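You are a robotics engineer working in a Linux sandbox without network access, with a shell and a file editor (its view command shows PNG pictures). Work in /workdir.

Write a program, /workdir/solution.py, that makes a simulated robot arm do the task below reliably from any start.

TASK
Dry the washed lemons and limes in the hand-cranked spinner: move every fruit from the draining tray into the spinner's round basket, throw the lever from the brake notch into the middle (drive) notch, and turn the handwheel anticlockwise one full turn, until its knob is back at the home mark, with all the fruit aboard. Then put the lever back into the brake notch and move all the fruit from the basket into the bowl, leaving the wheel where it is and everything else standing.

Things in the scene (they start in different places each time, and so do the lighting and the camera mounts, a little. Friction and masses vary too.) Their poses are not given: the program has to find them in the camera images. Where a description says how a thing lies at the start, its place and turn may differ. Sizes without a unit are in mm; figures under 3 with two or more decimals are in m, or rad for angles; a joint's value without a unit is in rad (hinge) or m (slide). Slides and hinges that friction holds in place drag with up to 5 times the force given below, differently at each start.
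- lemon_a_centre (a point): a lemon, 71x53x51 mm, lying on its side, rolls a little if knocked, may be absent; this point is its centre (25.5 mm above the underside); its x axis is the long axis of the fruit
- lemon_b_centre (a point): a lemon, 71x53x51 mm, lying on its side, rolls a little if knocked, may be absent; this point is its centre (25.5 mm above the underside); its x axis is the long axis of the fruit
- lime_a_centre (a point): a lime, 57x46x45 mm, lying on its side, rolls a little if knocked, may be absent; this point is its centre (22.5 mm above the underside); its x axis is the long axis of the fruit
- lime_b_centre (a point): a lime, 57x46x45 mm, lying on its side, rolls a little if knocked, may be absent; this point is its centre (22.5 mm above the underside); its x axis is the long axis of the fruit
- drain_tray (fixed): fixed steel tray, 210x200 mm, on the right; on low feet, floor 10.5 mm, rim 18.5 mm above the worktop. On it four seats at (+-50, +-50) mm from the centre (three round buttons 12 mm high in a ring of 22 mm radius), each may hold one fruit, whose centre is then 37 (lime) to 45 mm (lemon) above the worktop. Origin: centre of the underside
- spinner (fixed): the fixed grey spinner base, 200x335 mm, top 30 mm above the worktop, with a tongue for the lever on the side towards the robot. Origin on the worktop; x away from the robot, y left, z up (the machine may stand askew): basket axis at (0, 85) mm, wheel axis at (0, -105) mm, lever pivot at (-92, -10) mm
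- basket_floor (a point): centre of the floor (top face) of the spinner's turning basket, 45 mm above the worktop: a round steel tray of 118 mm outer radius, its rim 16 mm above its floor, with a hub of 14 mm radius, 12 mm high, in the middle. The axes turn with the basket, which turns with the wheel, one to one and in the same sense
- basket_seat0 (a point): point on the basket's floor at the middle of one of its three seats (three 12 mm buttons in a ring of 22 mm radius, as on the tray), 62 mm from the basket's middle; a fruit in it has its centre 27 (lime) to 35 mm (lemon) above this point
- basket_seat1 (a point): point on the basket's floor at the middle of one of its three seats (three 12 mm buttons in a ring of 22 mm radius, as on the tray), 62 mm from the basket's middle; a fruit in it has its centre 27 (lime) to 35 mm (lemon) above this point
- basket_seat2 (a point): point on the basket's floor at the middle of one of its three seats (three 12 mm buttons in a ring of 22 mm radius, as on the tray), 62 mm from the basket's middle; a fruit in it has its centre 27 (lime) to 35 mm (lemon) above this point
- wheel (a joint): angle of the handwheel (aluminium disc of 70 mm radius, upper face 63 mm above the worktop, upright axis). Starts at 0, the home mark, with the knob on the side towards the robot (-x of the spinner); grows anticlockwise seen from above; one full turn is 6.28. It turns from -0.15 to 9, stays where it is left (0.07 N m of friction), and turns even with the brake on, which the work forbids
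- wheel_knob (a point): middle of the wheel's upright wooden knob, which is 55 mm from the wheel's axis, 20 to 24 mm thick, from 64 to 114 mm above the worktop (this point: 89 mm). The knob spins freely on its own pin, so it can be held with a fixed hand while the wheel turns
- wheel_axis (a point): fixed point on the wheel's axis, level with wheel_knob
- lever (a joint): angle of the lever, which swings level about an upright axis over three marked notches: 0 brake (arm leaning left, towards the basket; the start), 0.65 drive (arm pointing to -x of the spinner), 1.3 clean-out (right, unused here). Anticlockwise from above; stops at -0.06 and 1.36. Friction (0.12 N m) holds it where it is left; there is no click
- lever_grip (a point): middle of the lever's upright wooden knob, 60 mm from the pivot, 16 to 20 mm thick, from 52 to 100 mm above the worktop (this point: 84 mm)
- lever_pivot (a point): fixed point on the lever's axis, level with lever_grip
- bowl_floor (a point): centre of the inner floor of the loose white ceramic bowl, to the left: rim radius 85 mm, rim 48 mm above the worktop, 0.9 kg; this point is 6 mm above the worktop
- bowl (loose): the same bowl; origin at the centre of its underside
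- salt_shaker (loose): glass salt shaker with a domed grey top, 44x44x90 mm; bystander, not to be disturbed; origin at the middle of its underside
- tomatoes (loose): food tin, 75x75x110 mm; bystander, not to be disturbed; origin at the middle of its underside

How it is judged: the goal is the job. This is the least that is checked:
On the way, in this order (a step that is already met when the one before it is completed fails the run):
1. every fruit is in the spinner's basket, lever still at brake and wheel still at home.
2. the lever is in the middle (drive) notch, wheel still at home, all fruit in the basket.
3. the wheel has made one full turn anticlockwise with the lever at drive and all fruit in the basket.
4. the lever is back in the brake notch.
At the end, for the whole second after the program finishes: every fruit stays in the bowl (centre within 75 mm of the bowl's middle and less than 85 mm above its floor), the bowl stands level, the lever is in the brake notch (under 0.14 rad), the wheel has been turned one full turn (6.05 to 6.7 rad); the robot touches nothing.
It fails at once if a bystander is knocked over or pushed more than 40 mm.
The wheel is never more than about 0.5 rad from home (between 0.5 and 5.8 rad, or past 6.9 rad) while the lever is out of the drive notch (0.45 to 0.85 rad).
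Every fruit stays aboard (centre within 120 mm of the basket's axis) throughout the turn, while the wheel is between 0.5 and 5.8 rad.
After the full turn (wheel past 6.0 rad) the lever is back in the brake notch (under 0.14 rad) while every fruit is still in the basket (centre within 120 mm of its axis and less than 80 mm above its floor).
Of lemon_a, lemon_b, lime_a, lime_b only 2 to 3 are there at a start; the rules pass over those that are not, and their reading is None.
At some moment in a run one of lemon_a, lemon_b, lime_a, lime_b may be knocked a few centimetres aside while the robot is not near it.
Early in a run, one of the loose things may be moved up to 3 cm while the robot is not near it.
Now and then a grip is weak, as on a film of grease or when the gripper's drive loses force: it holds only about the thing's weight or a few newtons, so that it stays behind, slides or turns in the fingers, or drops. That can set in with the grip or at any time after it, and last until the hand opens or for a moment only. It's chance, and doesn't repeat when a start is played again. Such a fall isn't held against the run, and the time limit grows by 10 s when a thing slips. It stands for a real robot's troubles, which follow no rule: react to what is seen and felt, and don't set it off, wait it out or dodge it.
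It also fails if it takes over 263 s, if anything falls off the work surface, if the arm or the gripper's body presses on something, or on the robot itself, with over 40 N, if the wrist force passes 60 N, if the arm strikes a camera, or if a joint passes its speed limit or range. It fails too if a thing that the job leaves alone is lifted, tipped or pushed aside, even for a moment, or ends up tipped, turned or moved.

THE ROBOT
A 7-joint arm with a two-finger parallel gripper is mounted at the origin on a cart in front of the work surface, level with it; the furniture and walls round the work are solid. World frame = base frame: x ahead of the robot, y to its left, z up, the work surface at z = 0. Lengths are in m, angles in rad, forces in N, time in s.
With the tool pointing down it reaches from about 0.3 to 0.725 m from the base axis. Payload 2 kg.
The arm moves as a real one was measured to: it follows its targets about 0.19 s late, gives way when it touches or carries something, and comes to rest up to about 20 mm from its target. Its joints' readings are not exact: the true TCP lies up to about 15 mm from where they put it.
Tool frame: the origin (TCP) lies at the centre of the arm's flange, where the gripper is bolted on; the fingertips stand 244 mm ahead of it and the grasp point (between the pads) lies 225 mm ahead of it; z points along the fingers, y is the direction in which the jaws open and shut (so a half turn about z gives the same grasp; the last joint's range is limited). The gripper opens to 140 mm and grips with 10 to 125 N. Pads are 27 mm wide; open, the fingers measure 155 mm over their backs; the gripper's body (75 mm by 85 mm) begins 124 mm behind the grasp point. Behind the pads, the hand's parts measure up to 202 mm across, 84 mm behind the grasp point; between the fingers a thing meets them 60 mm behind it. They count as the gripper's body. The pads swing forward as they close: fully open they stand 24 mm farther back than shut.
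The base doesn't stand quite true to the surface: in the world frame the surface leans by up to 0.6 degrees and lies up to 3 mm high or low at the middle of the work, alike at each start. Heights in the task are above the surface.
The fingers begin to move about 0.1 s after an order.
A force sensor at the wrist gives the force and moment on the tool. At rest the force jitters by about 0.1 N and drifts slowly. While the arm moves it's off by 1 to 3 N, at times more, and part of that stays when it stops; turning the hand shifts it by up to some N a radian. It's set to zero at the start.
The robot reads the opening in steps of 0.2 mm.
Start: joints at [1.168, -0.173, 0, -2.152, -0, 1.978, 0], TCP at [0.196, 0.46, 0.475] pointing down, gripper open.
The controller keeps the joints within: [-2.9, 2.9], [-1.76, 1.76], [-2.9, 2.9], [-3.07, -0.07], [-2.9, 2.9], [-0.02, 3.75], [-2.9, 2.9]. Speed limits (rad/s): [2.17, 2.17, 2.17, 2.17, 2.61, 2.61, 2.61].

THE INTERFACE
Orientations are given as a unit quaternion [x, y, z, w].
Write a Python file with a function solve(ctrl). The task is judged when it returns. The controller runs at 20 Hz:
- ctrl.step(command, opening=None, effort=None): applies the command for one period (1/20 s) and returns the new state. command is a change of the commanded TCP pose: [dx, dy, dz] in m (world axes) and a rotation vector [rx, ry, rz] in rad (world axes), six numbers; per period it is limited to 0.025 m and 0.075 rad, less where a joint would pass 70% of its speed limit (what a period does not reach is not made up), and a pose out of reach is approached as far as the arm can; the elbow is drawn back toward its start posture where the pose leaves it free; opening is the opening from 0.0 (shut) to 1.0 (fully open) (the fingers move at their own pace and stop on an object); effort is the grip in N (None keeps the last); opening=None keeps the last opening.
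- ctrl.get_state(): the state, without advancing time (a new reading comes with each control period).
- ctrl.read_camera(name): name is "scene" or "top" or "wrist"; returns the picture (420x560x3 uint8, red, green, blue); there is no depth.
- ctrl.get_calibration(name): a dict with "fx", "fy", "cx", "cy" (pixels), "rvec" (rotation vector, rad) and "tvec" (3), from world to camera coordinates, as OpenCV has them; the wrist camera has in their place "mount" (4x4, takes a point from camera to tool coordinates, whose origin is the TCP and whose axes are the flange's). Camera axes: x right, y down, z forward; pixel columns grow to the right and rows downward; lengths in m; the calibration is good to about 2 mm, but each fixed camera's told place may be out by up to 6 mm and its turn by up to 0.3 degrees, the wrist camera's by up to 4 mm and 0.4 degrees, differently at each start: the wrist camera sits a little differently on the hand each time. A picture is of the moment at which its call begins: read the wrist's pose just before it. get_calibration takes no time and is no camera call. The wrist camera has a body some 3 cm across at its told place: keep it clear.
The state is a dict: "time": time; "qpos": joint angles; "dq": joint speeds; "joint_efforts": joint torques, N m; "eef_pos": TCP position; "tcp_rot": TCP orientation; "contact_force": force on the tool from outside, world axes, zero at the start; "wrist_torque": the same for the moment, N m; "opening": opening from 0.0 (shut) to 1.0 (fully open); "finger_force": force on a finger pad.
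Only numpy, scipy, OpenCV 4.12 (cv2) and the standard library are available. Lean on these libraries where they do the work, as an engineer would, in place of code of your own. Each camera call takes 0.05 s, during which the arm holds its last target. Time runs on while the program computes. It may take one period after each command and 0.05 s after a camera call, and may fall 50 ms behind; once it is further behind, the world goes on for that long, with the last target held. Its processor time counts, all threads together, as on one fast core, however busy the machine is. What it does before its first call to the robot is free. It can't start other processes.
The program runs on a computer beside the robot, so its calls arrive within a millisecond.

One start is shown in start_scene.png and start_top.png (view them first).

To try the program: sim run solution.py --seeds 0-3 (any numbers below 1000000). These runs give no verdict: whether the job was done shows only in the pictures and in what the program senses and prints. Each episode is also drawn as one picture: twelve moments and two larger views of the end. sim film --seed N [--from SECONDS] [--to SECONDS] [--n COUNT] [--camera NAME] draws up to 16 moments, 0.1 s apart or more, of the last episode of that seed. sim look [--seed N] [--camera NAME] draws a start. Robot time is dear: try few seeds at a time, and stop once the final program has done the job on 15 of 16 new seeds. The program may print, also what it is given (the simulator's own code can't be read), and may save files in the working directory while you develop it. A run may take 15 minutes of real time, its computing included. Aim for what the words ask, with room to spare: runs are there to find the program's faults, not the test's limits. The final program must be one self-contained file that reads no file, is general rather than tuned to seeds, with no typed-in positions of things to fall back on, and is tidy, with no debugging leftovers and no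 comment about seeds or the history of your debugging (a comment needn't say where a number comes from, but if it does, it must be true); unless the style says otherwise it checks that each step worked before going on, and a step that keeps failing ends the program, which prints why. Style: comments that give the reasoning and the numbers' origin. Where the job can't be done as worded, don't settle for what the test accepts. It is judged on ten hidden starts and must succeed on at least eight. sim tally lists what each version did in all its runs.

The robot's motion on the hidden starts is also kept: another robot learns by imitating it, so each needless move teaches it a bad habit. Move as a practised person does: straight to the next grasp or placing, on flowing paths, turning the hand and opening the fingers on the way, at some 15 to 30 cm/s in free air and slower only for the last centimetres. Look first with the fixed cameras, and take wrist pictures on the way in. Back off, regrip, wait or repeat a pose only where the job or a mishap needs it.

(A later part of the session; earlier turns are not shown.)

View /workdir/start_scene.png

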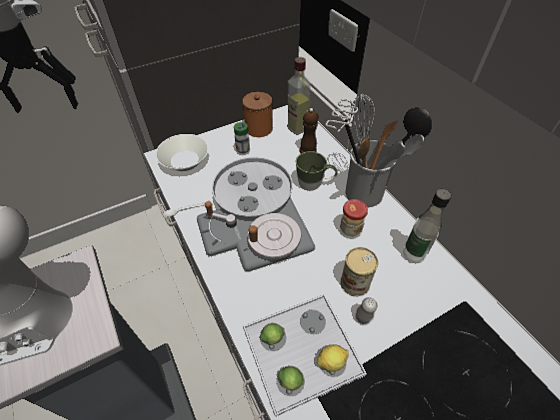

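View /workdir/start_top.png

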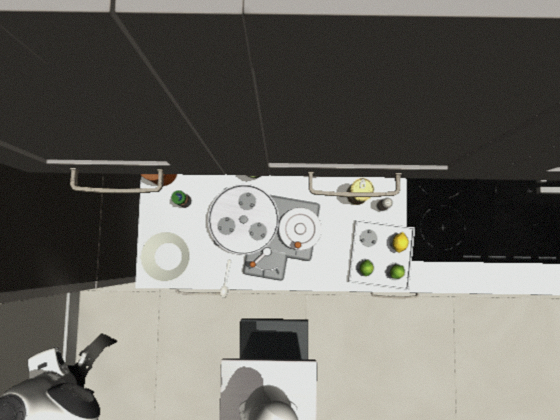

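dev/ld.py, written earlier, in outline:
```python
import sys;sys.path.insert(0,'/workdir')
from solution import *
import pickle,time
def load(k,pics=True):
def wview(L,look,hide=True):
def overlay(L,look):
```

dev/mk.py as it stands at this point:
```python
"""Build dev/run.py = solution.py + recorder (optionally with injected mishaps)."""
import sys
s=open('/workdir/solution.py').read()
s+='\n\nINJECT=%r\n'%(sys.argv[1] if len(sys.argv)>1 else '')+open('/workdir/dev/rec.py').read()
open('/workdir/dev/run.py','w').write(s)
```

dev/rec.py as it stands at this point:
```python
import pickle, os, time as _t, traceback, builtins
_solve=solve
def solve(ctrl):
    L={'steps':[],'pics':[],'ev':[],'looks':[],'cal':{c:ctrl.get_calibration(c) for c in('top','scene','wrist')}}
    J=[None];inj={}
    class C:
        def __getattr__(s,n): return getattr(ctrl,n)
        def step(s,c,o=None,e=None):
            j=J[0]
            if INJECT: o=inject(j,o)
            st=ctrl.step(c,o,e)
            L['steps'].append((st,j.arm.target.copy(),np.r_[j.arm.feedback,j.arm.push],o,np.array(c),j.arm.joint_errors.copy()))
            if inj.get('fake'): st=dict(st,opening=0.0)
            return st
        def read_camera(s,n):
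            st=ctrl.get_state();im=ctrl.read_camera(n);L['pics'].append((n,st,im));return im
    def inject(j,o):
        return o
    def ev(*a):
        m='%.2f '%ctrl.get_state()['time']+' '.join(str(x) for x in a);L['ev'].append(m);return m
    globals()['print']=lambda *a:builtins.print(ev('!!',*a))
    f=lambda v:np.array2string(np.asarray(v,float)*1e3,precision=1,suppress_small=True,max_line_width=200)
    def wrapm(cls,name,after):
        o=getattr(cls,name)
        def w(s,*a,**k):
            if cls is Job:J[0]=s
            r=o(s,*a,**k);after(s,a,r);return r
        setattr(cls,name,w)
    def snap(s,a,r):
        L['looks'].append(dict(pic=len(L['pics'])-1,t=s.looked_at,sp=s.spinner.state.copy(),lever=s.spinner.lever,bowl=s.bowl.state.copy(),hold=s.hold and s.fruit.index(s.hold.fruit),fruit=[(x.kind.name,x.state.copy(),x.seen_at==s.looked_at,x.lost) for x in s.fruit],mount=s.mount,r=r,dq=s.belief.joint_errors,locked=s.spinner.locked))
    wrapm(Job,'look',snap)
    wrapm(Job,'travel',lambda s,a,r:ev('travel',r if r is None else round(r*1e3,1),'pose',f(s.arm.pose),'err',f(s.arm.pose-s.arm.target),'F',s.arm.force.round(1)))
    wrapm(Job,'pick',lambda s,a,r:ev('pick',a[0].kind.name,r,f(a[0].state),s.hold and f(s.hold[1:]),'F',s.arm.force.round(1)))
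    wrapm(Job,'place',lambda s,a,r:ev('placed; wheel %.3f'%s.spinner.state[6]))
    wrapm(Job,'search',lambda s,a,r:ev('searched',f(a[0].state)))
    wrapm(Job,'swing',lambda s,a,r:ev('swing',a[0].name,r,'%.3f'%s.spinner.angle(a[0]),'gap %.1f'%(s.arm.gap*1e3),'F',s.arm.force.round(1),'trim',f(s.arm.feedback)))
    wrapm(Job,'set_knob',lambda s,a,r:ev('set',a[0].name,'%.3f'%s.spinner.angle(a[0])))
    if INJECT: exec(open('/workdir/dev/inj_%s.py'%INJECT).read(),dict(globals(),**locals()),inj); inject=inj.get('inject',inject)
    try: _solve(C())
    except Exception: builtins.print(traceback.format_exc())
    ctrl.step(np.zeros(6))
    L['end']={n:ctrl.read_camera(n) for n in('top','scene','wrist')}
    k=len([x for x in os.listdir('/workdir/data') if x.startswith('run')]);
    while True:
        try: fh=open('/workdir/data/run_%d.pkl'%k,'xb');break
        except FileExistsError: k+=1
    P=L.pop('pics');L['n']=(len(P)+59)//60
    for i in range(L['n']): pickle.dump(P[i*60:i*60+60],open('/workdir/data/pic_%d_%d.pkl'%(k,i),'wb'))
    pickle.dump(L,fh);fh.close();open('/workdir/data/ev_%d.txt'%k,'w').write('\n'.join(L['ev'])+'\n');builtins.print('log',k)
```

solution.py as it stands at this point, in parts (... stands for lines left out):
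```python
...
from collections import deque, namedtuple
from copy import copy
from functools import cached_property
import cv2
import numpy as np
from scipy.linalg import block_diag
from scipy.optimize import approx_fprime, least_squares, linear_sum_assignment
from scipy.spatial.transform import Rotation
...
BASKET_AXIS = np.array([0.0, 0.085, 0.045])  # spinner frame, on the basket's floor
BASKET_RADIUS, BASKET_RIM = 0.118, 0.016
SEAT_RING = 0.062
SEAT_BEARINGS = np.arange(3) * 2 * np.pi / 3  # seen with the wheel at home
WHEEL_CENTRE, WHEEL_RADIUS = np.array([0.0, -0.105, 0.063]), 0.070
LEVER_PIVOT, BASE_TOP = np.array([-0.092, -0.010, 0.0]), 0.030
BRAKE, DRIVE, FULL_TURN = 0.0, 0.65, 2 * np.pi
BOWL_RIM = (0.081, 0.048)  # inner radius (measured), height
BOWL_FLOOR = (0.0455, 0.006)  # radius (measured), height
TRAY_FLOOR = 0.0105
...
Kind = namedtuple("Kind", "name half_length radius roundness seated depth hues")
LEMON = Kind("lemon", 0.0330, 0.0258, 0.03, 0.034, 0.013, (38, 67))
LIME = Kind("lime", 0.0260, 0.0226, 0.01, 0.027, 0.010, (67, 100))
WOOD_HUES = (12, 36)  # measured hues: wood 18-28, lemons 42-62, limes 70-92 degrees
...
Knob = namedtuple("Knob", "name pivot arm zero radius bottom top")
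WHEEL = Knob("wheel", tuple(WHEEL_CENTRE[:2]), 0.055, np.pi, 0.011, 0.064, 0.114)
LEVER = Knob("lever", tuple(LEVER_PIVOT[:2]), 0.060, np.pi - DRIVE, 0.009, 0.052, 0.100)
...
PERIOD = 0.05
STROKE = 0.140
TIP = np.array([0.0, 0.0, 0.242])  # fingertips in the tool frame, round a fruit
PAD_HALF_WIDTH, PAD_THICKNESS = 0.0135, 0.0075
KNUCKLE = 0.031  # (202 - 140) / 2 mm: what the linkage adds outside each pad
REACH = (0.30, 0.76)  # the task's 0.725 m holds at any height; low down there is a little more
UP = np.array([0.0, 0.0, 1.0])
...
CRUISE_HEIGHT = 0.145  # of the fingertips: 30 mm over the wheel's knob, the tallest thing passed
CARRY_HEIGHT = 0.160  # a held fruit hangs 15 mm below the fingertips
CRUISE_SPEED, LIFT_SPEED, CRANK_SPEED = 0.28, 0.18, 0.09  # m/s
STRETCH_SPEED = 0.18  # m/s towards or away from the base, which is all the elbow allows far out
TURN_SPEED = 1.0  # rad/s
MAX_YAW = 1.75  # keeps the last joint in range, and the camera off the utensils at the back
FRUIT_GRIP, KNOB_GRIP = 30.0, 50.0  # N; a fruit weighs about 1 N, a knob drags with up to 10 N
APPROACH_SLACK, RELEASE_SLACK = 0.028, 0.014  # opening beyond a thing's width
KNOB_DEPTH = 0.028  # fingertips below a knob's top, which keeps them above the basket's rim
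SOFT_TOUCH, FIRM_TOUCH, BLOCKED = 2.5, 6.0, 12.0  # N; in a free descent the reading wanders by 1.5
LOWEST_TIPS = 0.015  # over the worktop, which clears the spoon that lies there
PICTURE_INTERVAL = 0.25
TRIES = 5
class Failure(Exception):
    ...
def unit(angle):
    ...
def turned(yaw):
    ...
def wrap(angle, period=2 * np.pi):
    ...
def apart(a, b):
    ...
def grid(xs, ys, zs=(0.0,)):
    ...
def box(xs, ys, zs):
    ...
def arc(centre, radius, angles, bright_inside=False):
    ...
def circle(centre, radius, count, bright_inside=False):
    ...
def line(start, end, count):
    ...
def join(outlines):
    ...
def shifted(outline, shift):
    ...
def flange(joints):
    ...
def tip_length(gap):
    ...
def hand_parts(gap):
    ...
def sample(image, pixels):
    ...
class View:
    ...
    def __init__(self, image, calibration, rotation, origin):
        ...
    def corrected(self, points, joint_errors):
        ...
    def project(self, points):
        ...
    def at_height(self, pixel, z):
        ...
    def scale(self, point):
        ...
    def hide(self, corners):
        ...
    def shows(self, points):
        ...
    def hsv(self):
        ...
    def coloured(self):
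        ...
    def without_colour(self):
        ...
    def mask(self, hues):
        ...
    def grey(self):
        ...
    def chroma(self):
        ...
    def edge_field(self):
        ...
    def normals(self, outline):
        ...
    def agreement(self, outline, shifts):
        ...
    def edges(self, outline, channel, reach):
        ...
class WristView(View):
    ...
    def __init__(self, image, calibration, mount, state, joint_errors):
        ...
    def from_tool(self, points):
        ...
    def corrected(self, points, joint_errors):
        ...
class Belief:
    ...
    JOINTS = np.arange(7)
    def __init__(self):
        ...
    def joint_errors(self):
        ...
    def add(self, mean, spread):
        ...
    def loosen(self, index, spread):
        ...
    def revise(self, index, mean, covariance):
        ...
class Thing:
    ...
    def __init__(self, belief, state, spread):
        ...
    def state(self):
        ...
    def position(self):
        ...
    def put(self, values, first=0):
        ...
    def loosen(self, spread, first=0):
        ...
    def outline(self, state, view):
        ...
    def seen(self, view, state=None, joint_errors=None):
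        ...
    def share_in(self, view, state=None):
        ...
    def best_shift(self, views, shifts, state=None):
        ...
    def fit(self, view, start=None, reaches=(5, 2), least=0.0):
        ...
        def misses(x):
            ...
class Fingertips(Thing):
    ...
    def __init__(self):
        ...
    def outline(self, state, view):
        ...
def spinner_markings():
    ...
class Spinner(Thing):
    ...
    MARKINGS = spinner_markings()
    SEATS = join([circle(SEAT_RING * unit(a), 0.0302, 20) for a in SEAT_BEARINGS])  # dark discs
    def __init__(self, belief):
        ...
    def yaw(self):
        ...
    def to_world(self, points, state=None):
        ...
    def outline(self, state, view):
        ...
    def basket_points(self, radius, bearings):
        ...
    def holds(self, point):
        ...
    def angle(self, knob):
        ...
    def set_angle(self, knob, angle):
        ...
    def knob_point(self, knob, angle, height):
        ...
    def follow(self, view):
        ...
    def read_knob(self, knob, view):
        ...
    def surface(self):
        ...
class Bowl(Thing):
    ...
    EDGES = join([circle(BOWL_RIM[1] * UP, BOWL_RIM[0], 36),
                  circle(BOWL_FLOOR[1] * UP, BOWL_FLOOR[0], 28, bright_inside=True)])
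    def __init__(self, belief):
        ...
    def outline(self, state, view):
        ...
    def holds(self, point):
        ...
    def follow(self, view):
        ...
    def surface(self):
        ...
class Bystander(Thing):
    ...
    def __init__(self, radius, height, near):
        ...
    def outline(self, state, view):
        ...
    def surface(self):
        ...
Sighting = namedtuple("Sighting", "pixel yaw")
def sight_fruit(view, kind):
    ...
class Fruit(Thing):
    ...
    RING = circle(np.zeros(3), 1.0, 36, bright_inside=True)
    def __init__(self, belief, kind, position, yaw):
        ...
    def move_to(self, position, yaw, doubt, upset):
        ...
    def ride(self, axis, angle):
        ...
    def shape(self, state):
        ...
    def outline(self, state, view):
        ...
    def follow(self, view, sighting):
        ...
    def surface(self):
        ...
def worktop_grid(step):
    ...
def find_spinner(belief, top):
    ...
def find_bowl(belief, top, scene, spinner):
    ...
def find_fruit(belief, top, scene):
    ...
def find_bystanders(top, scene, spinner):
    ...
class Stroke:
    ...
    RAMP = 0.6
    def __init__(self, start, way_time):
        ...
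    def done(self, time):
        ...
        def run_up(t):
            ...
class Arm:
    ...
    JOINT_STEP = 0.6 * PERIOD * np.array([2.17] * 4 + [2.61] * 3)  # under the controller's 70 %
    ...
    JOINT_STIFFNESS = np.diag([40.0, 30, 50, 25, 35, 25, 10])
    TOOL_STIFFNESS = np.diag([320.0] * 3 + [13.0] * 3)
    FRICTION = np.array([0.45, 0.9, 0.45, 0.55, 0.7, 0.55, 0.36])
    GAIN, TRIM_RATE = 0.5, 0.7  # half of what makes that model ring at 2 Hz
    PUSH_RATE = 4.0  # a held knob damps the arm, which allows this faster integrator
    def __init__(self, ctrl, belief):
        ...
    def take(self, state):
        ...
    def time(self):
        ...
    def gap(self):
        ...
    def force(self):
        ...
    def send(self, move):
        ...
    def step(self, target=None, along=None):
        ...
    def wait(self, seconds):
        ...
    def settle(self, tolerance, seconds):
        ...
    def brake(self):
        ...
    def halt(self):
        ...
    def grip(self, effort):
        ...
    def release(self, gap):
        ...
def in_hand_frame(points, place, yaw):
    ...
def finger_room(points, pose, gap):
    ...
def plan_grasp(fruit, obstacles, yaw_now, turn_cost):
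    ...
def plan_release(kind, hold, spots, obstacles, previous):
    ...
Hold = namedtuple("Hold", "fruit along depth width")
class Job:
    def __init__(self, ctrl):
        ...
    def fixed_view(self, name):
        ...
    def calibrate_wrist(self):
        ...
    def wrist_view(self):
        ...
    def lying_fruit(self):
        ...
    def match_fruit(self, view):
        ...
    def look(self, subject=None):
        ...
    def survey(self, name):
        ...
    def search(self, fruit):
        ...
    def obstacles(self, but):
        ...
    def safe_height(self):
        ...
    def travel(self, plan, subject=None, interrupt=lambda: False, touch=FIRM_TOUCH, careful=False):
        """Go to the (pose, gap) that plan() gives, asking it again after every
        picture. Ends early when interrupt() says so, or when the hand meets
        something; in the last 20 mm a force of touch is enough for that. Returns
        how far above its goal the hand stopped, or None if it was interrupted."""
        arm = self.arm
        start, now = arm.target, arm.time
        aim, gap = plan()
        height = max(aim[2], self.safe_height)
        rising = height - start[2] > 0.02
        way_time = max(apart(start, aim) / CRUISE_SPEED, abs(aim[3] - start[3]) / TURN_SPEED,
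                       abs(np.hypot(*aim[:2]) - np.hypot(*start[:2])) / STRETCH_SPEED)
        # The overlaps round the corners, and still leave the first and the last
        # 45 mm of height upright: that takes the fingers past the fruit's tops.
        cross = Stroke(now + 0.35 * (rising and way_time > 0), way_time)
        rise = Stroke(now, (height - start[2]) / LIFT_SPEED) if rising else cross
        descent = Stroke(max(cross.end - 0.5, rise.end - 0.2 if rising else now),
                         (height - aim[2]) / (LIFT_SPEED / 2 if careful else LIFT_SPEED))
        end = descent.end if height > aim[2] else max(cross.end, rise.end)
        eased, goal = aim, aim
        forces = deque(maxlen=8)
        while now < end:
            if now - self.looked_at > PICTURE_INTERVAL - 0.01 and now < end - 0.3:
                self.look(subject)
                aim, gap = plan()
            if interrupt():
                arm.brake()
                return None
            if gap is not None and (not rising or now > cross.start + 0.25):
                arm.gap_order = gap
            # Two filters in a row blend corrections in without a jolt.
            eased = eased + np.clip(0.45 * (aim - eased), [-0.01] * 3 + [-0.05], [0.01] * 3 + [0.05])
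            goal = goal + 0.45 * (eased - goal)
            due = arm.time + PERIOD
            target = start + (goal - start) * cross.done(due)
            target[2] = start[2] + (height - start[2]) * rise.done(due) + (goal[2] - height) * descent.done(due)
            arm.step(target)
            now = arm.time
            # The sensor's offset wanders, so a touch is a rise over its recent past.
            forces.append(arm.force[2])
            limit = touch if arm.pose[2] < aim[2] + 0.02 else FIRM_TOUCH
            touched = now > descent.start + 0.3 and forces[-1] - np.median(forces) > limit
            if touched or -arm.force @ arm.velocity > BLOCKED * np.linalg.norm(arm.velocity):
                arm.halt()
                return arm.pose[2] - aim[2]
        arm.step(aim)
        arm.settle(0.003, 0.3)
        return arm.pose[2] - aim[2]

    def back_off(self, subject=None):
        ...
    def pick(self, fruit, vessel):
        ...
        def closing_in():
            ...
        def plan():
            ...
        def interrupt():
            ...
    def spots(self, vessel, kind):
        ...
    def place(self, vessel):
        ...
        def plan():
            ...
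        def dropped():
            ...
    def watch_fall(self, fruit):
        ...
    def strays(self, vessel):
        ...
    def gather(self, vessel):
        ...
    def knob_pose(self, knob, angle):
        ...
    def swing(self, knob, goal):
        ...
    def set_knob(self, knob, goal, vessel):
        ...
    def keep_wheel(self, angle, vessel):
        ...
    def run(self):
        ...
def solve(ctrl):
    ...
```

```bash
cd /workdir && sed -i 's/cross = Stroke(now + 0.35 \* (rising and way_time > 0), way_time)/cross = Stroke(now + 0.35 * rising, way_time)/' solution.py && export OMP_NUM_THREADS=1 OPENBLAS_NUM_THREADS=1 && cat > dev/bw.py <<'E'
from ld import *
j=Job.__new__(Job);B=Belief();j.spinner=Spinner(B);j.spinner.put([.6,0,0,-.1]);j.bowl=Bowl(B);j.bowl.put([.55,.33,0]);j.bumps=[]
j.tin=Bystander(.03,.1,np.array([.7,-.3,0]));j.salt=j.tin
def go(kinds,settle):
    j.fruit=[]
    for k in kinds:
        f=Fruit(B,k,np.zeros(3),0);h=Hold(f,0,k.depth,.05)
        t=time.process_time();p=plan_release(k,h,j.spots(j.bowl,k),j.obstacles(f),None);t=time.process_time()-t
        o=p[:3]-j.bowl.state;print(k.name,o*1e3,'%.2f'%p[3],'fall %.0f'%((p[2]+k.depth-.006-k.radius)*1e3),'%.0f ms'%(t*1e3))
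        r=np.hypot(*o[:2]);f.put([*(j.bowl.state[:2]+o[:2]*min(1,settle/r)),.006+k.radius,p[3]]);j.fruit.append(f)
    print()
for s in(.028,.005):
  for ks in([LEMON,LEMON,LIME],[LIME,LEMON,LEMON],[LIME,LIME,LEMON]): go(ks,s)
E
python3 dev/bw.py
```

```text
lemon [24.   0.  23.8] -0.10 fall 5 4 ms
lemon [-36.    0.   38.4] -0.10 fall 20 4 ms
lime [  0. -48.  54.] -0.10 fall 35 4 ms

lime [24.   0.  18.6] -0.10 fall 0 4 ms
lemon [-36.    0.   34.2] -0.10 fall 15 4 ms
lemon [ 18.  -31.2  52.4] -0.10 fall 34 4 ms

lime [24.   0.  18.6] -0.10 fall 0 4 ms
lime [-36.   0.  29.] -0.10 fall 10 4 ms
lemon [  0. -48.  50.] -0.10 fall 31 4 ms

lemon [24.   0.  23.8] -0.10 fall 5 4 ms
lemon [-48.    0.   48.3] -0.10 fall 29 4 ms
lime [ 41.6 -24.   51. ] -0.10 fall 32 4 ms

lime [24.   0.  18.6] -0.10 fall 0 4 ms
lemon [-48.    0.   44.8] -0.10 fall 26 4 ms
lemon [48.   0.  48.3] -0.10 fall 29 4 ms

lime [24.   0.  18.6] -0.10 fall 0 4 ms
lime [-31.2 -18.   44.5] -0.10 fall 26 4 ms
lemon [-48.    0.   47.4] -0.10 fall 29 4 ms
```

```bash
cd /workdir && mkdir -p data/v3 && mv data/ev_* data/run_* data/pic_* data/v3/ && sed -i "s/if inj.get('fake'): st=dict(st,opening=0.0)/if FAKE[0] is not None: st=dict(st,opening=FAKE[0])/; s/J=\[None\];inj={}/J=[None];inj={};FAKE=[None]/" dev/rec.py && cat > dev/inj_mix.py <<'E'
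def _mk(Job=Job,np=np,ev=ev,os=os,FAKE=FAKE,WHEEL=WHEEL,LEVER=LEVER,ctrl=ctrl,apart=apart):
    k=0
    while True:
        try: open('/workdir/data/scen_%d'%k,'x');break
        except FileExistsError: k+=1
    # (phase, height or share of way / angle)
    S=[[('in','z',.0),('wheel',1.3),('out','z',.04)],
       [('in','d',.22),('lever',.25),('out','d',.12)],
       [('in','z',.09),('wheel',4.4),('out','z',.0)],
       [('in','d',.10),('wheel',3.0),('out','d',.20)]][k%4]
    ev('scenario',k,S)
    st=dict(phase=None,until=-1,o=None,p0=None)
    op,osw=Job.place,Job.swing
    def place(s,v):
        st['phase']='in' if v is s.spinner else 'out';st['p0']=s.arm.pose.copy();op(s,v);st['phase']=None
    def swing(s,kn,g):
        st['phase']=kn.name;r=osw(s,kn,g);st['phase']=None;return r
    Job.place,Job.swing=place,swing
    def inject(j,o):
        t=ctrl.get_state()['time']
        if S and S[0][0]==st['phase']:
            c=S[0];a=j.arm
            if c[0] in('in','out'): go=(a.pose[2]-st['p0'][2] if c[1]=='z' else apart(a.pose,st['p0']))>c[2]+.001
            else: go=j.spinner.angle(WHEEL if c[0]=='wheel' else LEVER)>c[1]
            if go:
                S.pop(0);ev('INJECT',c,a.pose.round(3));st['until']=t+(.2 if c[0] in('in','out') else .5);st['o']=a.state['opening']+.06;FAKE[0]=a.state['opening']
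        if t<st['until']-.01: return st['o']
        if t>st['until']+.09: FAKE[0]=None
        return o
    return inject
inject=_mk()
E
python3 dev/mk.py mix && time sim run dev/run.py --seeds 16-19
```

```text
seed 16: ran (16.22 s, 0.23 s of it while the program computed)
  peaks (forces smoothed over 0.04 s; joint_speed as a share of its limit): {'wrist_N': 2.18, 'joint_speed': 0.39}
  printed:
    6.78 !! a lemon slipped from the fingers
    14.72 !! stopped: a lemon is nowhere to be seen
    log 1
seed 17: ran (66.01 s, 0.21 s of it while the program computed)
  peaks (forces smoothed over 0.04 s; joint_speed as a share of its limit): {'wrist_N': 24.57, 'joint_speed': 0.56}
  printed:
    7.28 !! a lime slipped from the fingers
    57.33 !! a lime slipped from the fingers
    64.42 !! done: the fruit is spun and lies in the bowl
    log 2
seed 18: ran (9.9 s, 0.2 s of it while the program computed)
  peaks (forces smoothed over 0.04 s; joint_speed as a share of its limit): {'wrist_N': 2.37, 'joint_speed': 0.56}
  printed:
    7.80 !! a lemon slipped from the fingers
    8.40 !! stopped: a lemon has rolled out of reach
    log 0
seed 19: ran (61.92 s, 0.42 s of it while the program computed)
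  peaks (forces smoothed over 0.04 s; joint_speed as a share of its limit): {'wrist_N': 8.12, 'joint_speed': 0.56}
  printed:
    6.41 !! a lime slipped from the fingers
    30.26 !! lost the wheel's knob
    46.41 !! a lime slipped from the fingers
    60.36 !! done: the fruit is spun and lies in the bowl
    log 3
seed 16 drawn, picture: /workdir/pics/film_31_16.png
seed 17 drawn, picture: /workdir/pics/film_31_17.png
seed 18 drawn, picture: /workdir/pics/film_31_18.png
seed 19 drawn, picture: /workdir/pics/film_31_19.png
4 run

real	5m39.660s
user	0m0.047s
sys	0m0.005s
```

```bash
cd /workdir && for k in 0 1 2 3; do echo == $k; cat data/ev_$k.txt; done
```

View /workdir/pics/film_31_16.png

View /workdir/pics/film_31_18.png

```text
== 0
0.00 scenario 1 [('in', 'd', 0.22), ('lever', 0.25), ('out', 'd', 0.12)]
4.95 travel -6.3 pose [ 445.3 -310.9   28.4 1204. ] err [-1.3  2.4 -6.3 -7. ] F [ 0.  -0.4 -0.1]
5.25 pick lemon True [ 446.6 -313.3   47.8 1211.   980.5] [ 0.2 17.5 49.9] F [ 0.7 -0.8 -0.7]
7.10 INJECT ('in', 'd', 0.22) [ 0.514 -0.098  0.158  0.385]
7.80 travel None pose [ 558.2   44.2  123.  -131.8] err [-3.8  4.4 20.3 30.3] F [ 1.6  3.1 -0.3]
7.80 !! a lemon slipped from the fingers
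8.30 placed; wheel 0.003
8.40 searched [ 759.    79.8   55.  1708.7  983. ]
8.40 !! stopped: a lemon has rolled out of reach
== 1
0.00 scenario 2 [('in', 'z', 0.09), ('wheel', 4.4), ('out', 'z', 0.0)]
4.67 travel -1.4 pose [ 441.  -311.2   30.3  229.5] err [-2.5 -0.7 -1.4 -2.4] F [-1.7  0.  -0.6]
4.97 pick lemon True [  443.5  -310.5    44.6 -2909.6   992.9] [-0.3 16.6 50.4] F [-1.6  0.1  1.7]
6.03 INJECT ('in', 'z', 0.09) [ 0.46  -0.268  0.12   0.215]
6.78 travel None pose [525.7 -63.3 161.5 108.2] err [-14.4 -30.4   1.5  16.1] F [-1.3  0.3 -0.2]
6.78 !! a lemon slipped from the fingers
7.67 placed; wheel -0.001
8.12 travel None pose [540.3 -37.3 160.3 106.3] err [ 6.8  3.   1.  -4.3] F [-1.   1.  -0.4]
8.12 pick lemon False [  379.4  -212.     18.5 -2098.2   991.1] None F [-1.   1.  -0.4]
9.57 travel 2.3 pose [495.  -36.1 252.3  12.8] err [-0.9 -0.   2.3 12.8] F [-1.7  0.5  0.3]
11.47 travel -2.3 pose [ 495.5 -334.7  247.7   -8.3] err [-0.3  1.4 -2.3 -8.3] F [-1.2  0.1 -0.5]
14.57 travel -1.6 pose [494.7 288.4 248.4  12.8] err [-1.1 -1.6 -1.6 12.8] F [-1.5  1.3 -0.1]
14.72 !! stopped: a lemon is nowhere to be seen
== 2
0.00 scenario 3 [('in', 'd', 0.1), ('wheel', 3.0), ('out', 'd', 0.2)]
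4.92 travel -6.6 pose [ 427.2 -324.    23.2 1744.2] err [-3.4  2.8 -6.6 -3.7] F [-0.2  0.   0. ]
5.22 pick lime True [ 430.7 -326.9   39.9 2049.2  999.3] [-2.1 11.6 44. ] F [0.1 0.3 0.4]
6.67 INJECT ('in', 'd', 0.1) [ 0.474 -0.226  0.158  1.236]
7.28 travel None pose [ 511.2 -126.5  160.8  676.3] err [-19.8 -36.2   0.8 127.9] F [-1.1 -0.6 -0.1]
7.28 !! a lime slipped from the fingers
7.78 placed; wheel 0.003
11.22 travel 0.6 pose [ 501.9 -247.6   15.6 -214. ] err [  0.3  -0.1   0.6 -10.2] F [ 0.9 -0.5  0. ]
11.53 pick lime True [ 501.6 -247.5   18.6 2918.6  993.1] [-0.7  1.4 50.2] F [-2.8 -2.8  3.9]
12.07 travel -53.7 pose [ 500.6 -253.4   18.  -196.4] err [-0.1  0.1 -0.8  6.1] F [  3.7  -7.4 -18.7]
12.32 placed; wheel -0.000
14.82 travel 0.5 pose [ 496.1 -250.4   15.5 -218. ] err [ -1.3   0.6   0.5 -10.4] F [ 1.  -0.3 -0.3]
15.12 pick lime True [ 497.4 -251.1   21.9 -228.9  988.2] [ 1.2  5.7 50.4] F [-1.9 -1.1  3.5]
15.68 travel -50.2 pose [ 495.4 -253.7   17.2 -205.6] err [-0.  -0.  -0.6  0.5] F [  4.2  -6.1 -21.6]
15.93 placed; wheel -0.000
18.43 travel 0.7 pose [ 490.1 -251.9   15.7 -364.9] err [-1.6  0.2  0.7 -7.3] F [ 1.  -0.7 -0. ]
18.68 pick lime True [ 491.7 -252.1   23.3 -384.4  982.3] [ 1.6  6.9 54. ] F [-0.4 -0.5  4.1]
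19.23 travel -48.7 pose [ 488.6 -255.3   17.5 -347.2] err [ 0.   0.  -0.6  7.8] F [  2.9  -6.6 -21.4]
19.48 placed; wheel -0.001
21.98 travel 0.8 pose [ 486.8 -251.4   15.8 -449.7] err [-1.2  0.6  0.8 -4.9] F [ 1.2 -0.7 -0.7]
22.23 pick lime True [ 488.  -252.    25.  -455.3  976.8] [ 1.2  8.2 57.2] F [-1.7 -2.2  4.2]
22.77 travel -46.9 pose [ 484.6 -255.9   18.1 -432.8] err [ 0.   0.  -0.6  8.7] F [  1.7  -6.9 -19. ]
23.02 placed; wheel -0.001
25.52 travel 0.7 pose [ 486.6 -249.8   17.3 -421.8] err [ -0.8   1.5   0.7 -10.6] F [ 1.  -0.3  2.6]
25.88 pick lime True [ 487.4 -251.3   26.7 -431.7  970.9] [-0.7  3.6 45.1] F [1.  0.3 0.3]
28.48 travel -1.1 pose [567.1   0.3  68.6 -55.2] err [-0.8 -1.4 -1.1 -0.5] F [ 1.1 -0.3  1. ]
28.73 placed; wheel 0.001
32.08 travel -0.5 pose [ 432.3 -419.6   33.9  246.8] err [ -0.3   2.1  -0.5 -11.8] F [ 0.6 -0.2 -0.2]
32.38 pick lemon True [  432.6  -421.7    47.4 -2883.    984.5] [-1.5 12.8 49.7] F [0.6 0.3 0.3]
35.98 travel -1.6 pose [572.6 108.3  65.3 -53.5] err [-1.8 -1.7 -1.6 -0.2] F [ 0.9  0.  -0.2]
36.23 placed; wheel -0.002
38.48 travel -0.7 pose [ 456.1    3.6   72.5 -727.5] err [-2.9  0.  -0.7 -1.6] F [ 1.1 -0.7 -0.5]
40.62 swing lever True 0.630 gap 16.9 F [ 1.   2.6 -0.7] trim [  0.2 -16.2   4.1]
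40.92 set lever 0.630
42.98 travel -1.3 pose [ 534.7 -134.8   86.9  -68.5] err [ -0.7  -1.9  -1.3 -12.7] F [ 1.1 -0.4 -0.1]
45.67 INJECT ('wheel', 3.0) [ 0.644 -0.147  0.087 -0.057]
47.88 swing wheel True 6.269 gap 20.5 F [ 3.4  0.5 -3.5] trim [  1.2 -13.    3.7]
48.17 set wheel 6.263
50.27 travel -0.1 pose [441.4 -31.6  73.3 -92.2] err [ -2.6   0.1  -0.1 -16.5] F [ 0.8 -0.2 -0.4]
52.17 swing lever True 0.019 gap 16.9 F [-2.1 -2.6  1.1] trim [ 6.2 -3.2  3.6]
52.48 set lever 0.029
54.77 travel -2.3 pose [567.5  -0.7  59.5 -14. ] err [ -0.9   0.3  -2.3 -14.6] F [ 1.2 -0.4 -0.3]
55.08 pick lime True [ 568.4   -1.    71.8 6142.3  982.8] [-0.1 11.7 46.1] F [ 0.3 -0.6  1.2]
56.67 INJECT ('out', 'd', 0.2) [ 0.548  0.207  0.159 -0.031]
57.33 travel None pose [538.3 330.1 141.3 -50.3] err [-2.7 -6.9  7.1  4.6] F [ 1.2 -0.1  0.2]
57.33 !! a lime slipped from the fingers
57.83 placed; wheel 6.266
59.92 travel -2.1 pose [ 567.3  114.5   60.6 -115.1] err [ -1.6   0.7  -2.1 -11.6] F [ 1.  -0.3  0.2]
60.17 pick lemon True [ 568.9  113.8   75.8 6190.5  975.5] [ 0.5 14.8 50.6] F [ 0.6 -0.4 -0.7]
62.83 travel 0.7 pose [552.4 331.9  32.1 -56.2] err [-0.  -1.1  0.7 -1. ] F [ 1.2 -0.2 -0.6]
63.08 placed; wheel 6.266
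64.38 travel 0.2 pose [552.6 333.2 145.2 -66. ] err [  0.2   0.2   0.2 -10.8] F [ 1.  -0.2  1. ]
64.42 !! done: the fruit is spun and lies in the bowl
== 3
0.00 scenario 0 [('in', 'z', 0.0), ('wheel', 1.3), ('out', 'z', 0.04)]
5.11 travel -6.1 pose [ 453.2 -308.5   21.1 1313.6] err [-1.4  2.1 -6.1  0.1] F [ 0.2  0.4 -0.3]
5.41 pick lime True [ 454.5 -310.6   37.2 1551.2  985.4] [ 0.1 12.9 42.9] F [-0.7  0.8 -0. ]
5.76 INJECT ('in', 'z', 0.0) [ 0.455 -0.312  0.028  1.33 ]
6.41 travel None pose [ 470.2 -280.8  115.3 1216.9] err [ -2.7 -10.5 -10.9  21.8] F [ 0.1 -0.2  0.3]
6.41 !! a lime slipped from the fingers
6.91 placed; wheel 0.004
9.41 travel -0.1 pose [ 452.9 -307.9   28.  1611.8] err [-1.1  0.8 -0.1 -4.3] F [-0.1  0.2 -0.6]
9.71 pick lime True [ 454.  -308.7   38.1 1619.9  990.1] [-1.  10.1 43.1] F [-0.9  1.2  2.2]
13.06 travel 4.5 pose [ 602.    13.2   67.1 -156.7] err [ 1.8  0.7 -2.2  5.3] F [ 0.3 -0.3  2.6]
13.31 placed; wheel 0.005
16.66 travel -0.5 pose [ 446.3 -410.    32.   583.2] err [-0.8  2.  -0.5  3.2] F [ 0.3  0.3 -1. ]
16.96 pick lime True [ 447.1 -412.    42.5  434.5  980.8] [-2.2 10.2 42.4] F [-0.4  0.9  1.8]
20.56 travel 3.7 pose [ 616.8  116.1   66.1 -165.9] err [ 0.3  0.7 -0.9  5.7] F [-0.7  0.1  3. ]
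20.81 placed; wheel 0.006
23.41 travel -1.7 pose [ 486.4   24.5   71.9 -851.2] err [-3.6 -2.7 -1.7  3.3] F [ 0.3 -0.3 -0.4]
25.16 swing lever True 0.633 gap 16.9 F [ 0.7 -1.3 -2.1] trim [ 1.  -3.7  4.8]
25.46 set lever 0.633
27.41 travel 0.2 pose [ 549.5 -117.7   89.6 -181.6] err [-0.  -1.1  0.2 -6.4] F [ 0.9 -0.2 -0.8]
29.11 INJECT ('wheel', 1.3) [ 0.581 -0.177  0.09  -0.181]
30.01 swing wheel False 2.514 gap 0.0 F [ 0.2 -0.6 -0.4] trim [ 1.7 -6.5  3.8]
30.26 !! lost the wheel's knob
31.46 travel 2.6 pose [ 657.5 -145.5  147.6 -167.1] err [1.  0.1 2.6 8. ] F [ 0.5 -0.2 -0.5]
33.16 travel -1.0 pose [ 592.4 -182.8   88.5 -183.5] err [-2.4 -0.3 -1.  -7.9] F [ 0.5 -0.3  0.1]
37.06 swing wheel True 6.267 gap 20.3 F [ 0.2  0.7 -0.3] trim [-0.5 -8.2  4.4]
37.36 set wheel 6.266
39.51 travel -1.6 pose [ 467.5   -7.1   72.4 -185.8] err [-2.4 -0.  -1.6 -5.1] F [ 0.4 -0.7  0.1]
41.36 swing lever True 0.018 gap 16.9 F [-1.6 -2.  -0.9] trim [ 5.5 -0.8  4.4]
41.66 set lever 0.028
44.56 travel 0.5 pose [597.8  13.2  61.7 -22.4] err [ 0.2 -0.3  0.5 -6.4] F [ 0.5 -0.1 -0.3]
44.86 pick lime True [ 597.6   13.5   71.2 5742.7  991.3] [-1.   9.5 43.8] F [0.3 0.1 1.4]
45.66 INJECT ('out', 'z', 0.04) [ 0.598  0.018  0.105 -0.017]
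46.41 travel None pose [558.6 199.6 160.9 -90.3] err [  0.4 -30.4   0.9  16. ] F [-0.6  0.5 -0.3]
46.41 !! a lime slipped from the fingers
46.91 placed; wheel 6.278
49.06 travel 0.7 pose [614.4 116.5  64.8 234.7] err [ 0.2  0.2  0.7 -7.3] F [ 0.6 -0.2 -0.6]
49.36 pick lime True [ 614.2  116.2   74.2 6201.7  982.9] [-0.8  9.3 42.6] F [-0.1  0.2  2.3]
52.11 travel 3.1 pose [ 543.2  346.    23.8 -168.2] err [ 0.6 -0.  -0.7  4.6] F [-0.5 -0.4  2.8]
52.36 placed; wheel 6.266
55.46 travel 0.1 pose [ 573.5   80.4   53.4 -856. ] err [-1.6  0.2  0.1 11.8] F [-1.  -0.9  2.7]
55.76 pick lime True [ 575.1   80.2   63.3 5716.7  984.2] [ 0.9  6.3 42.2] F [-0.3  0.8  3.2]
58.71 travel 0.1 pose [ 488.7  348.5   20.8 -170.8] err [-0.2 -2.   0.1  0.3] F [ 0.6 -0.5 -0.8]
58.96 placed; wheel 6.321
60.31 travel 0.0 pose [ 489.1  350.5  145.  -175.7] err [ 0.2 -0.   0.  -4.6] F [-0.   0.   0.4]
60.36 !! done: the fruit is spun and lies in the bowl
```

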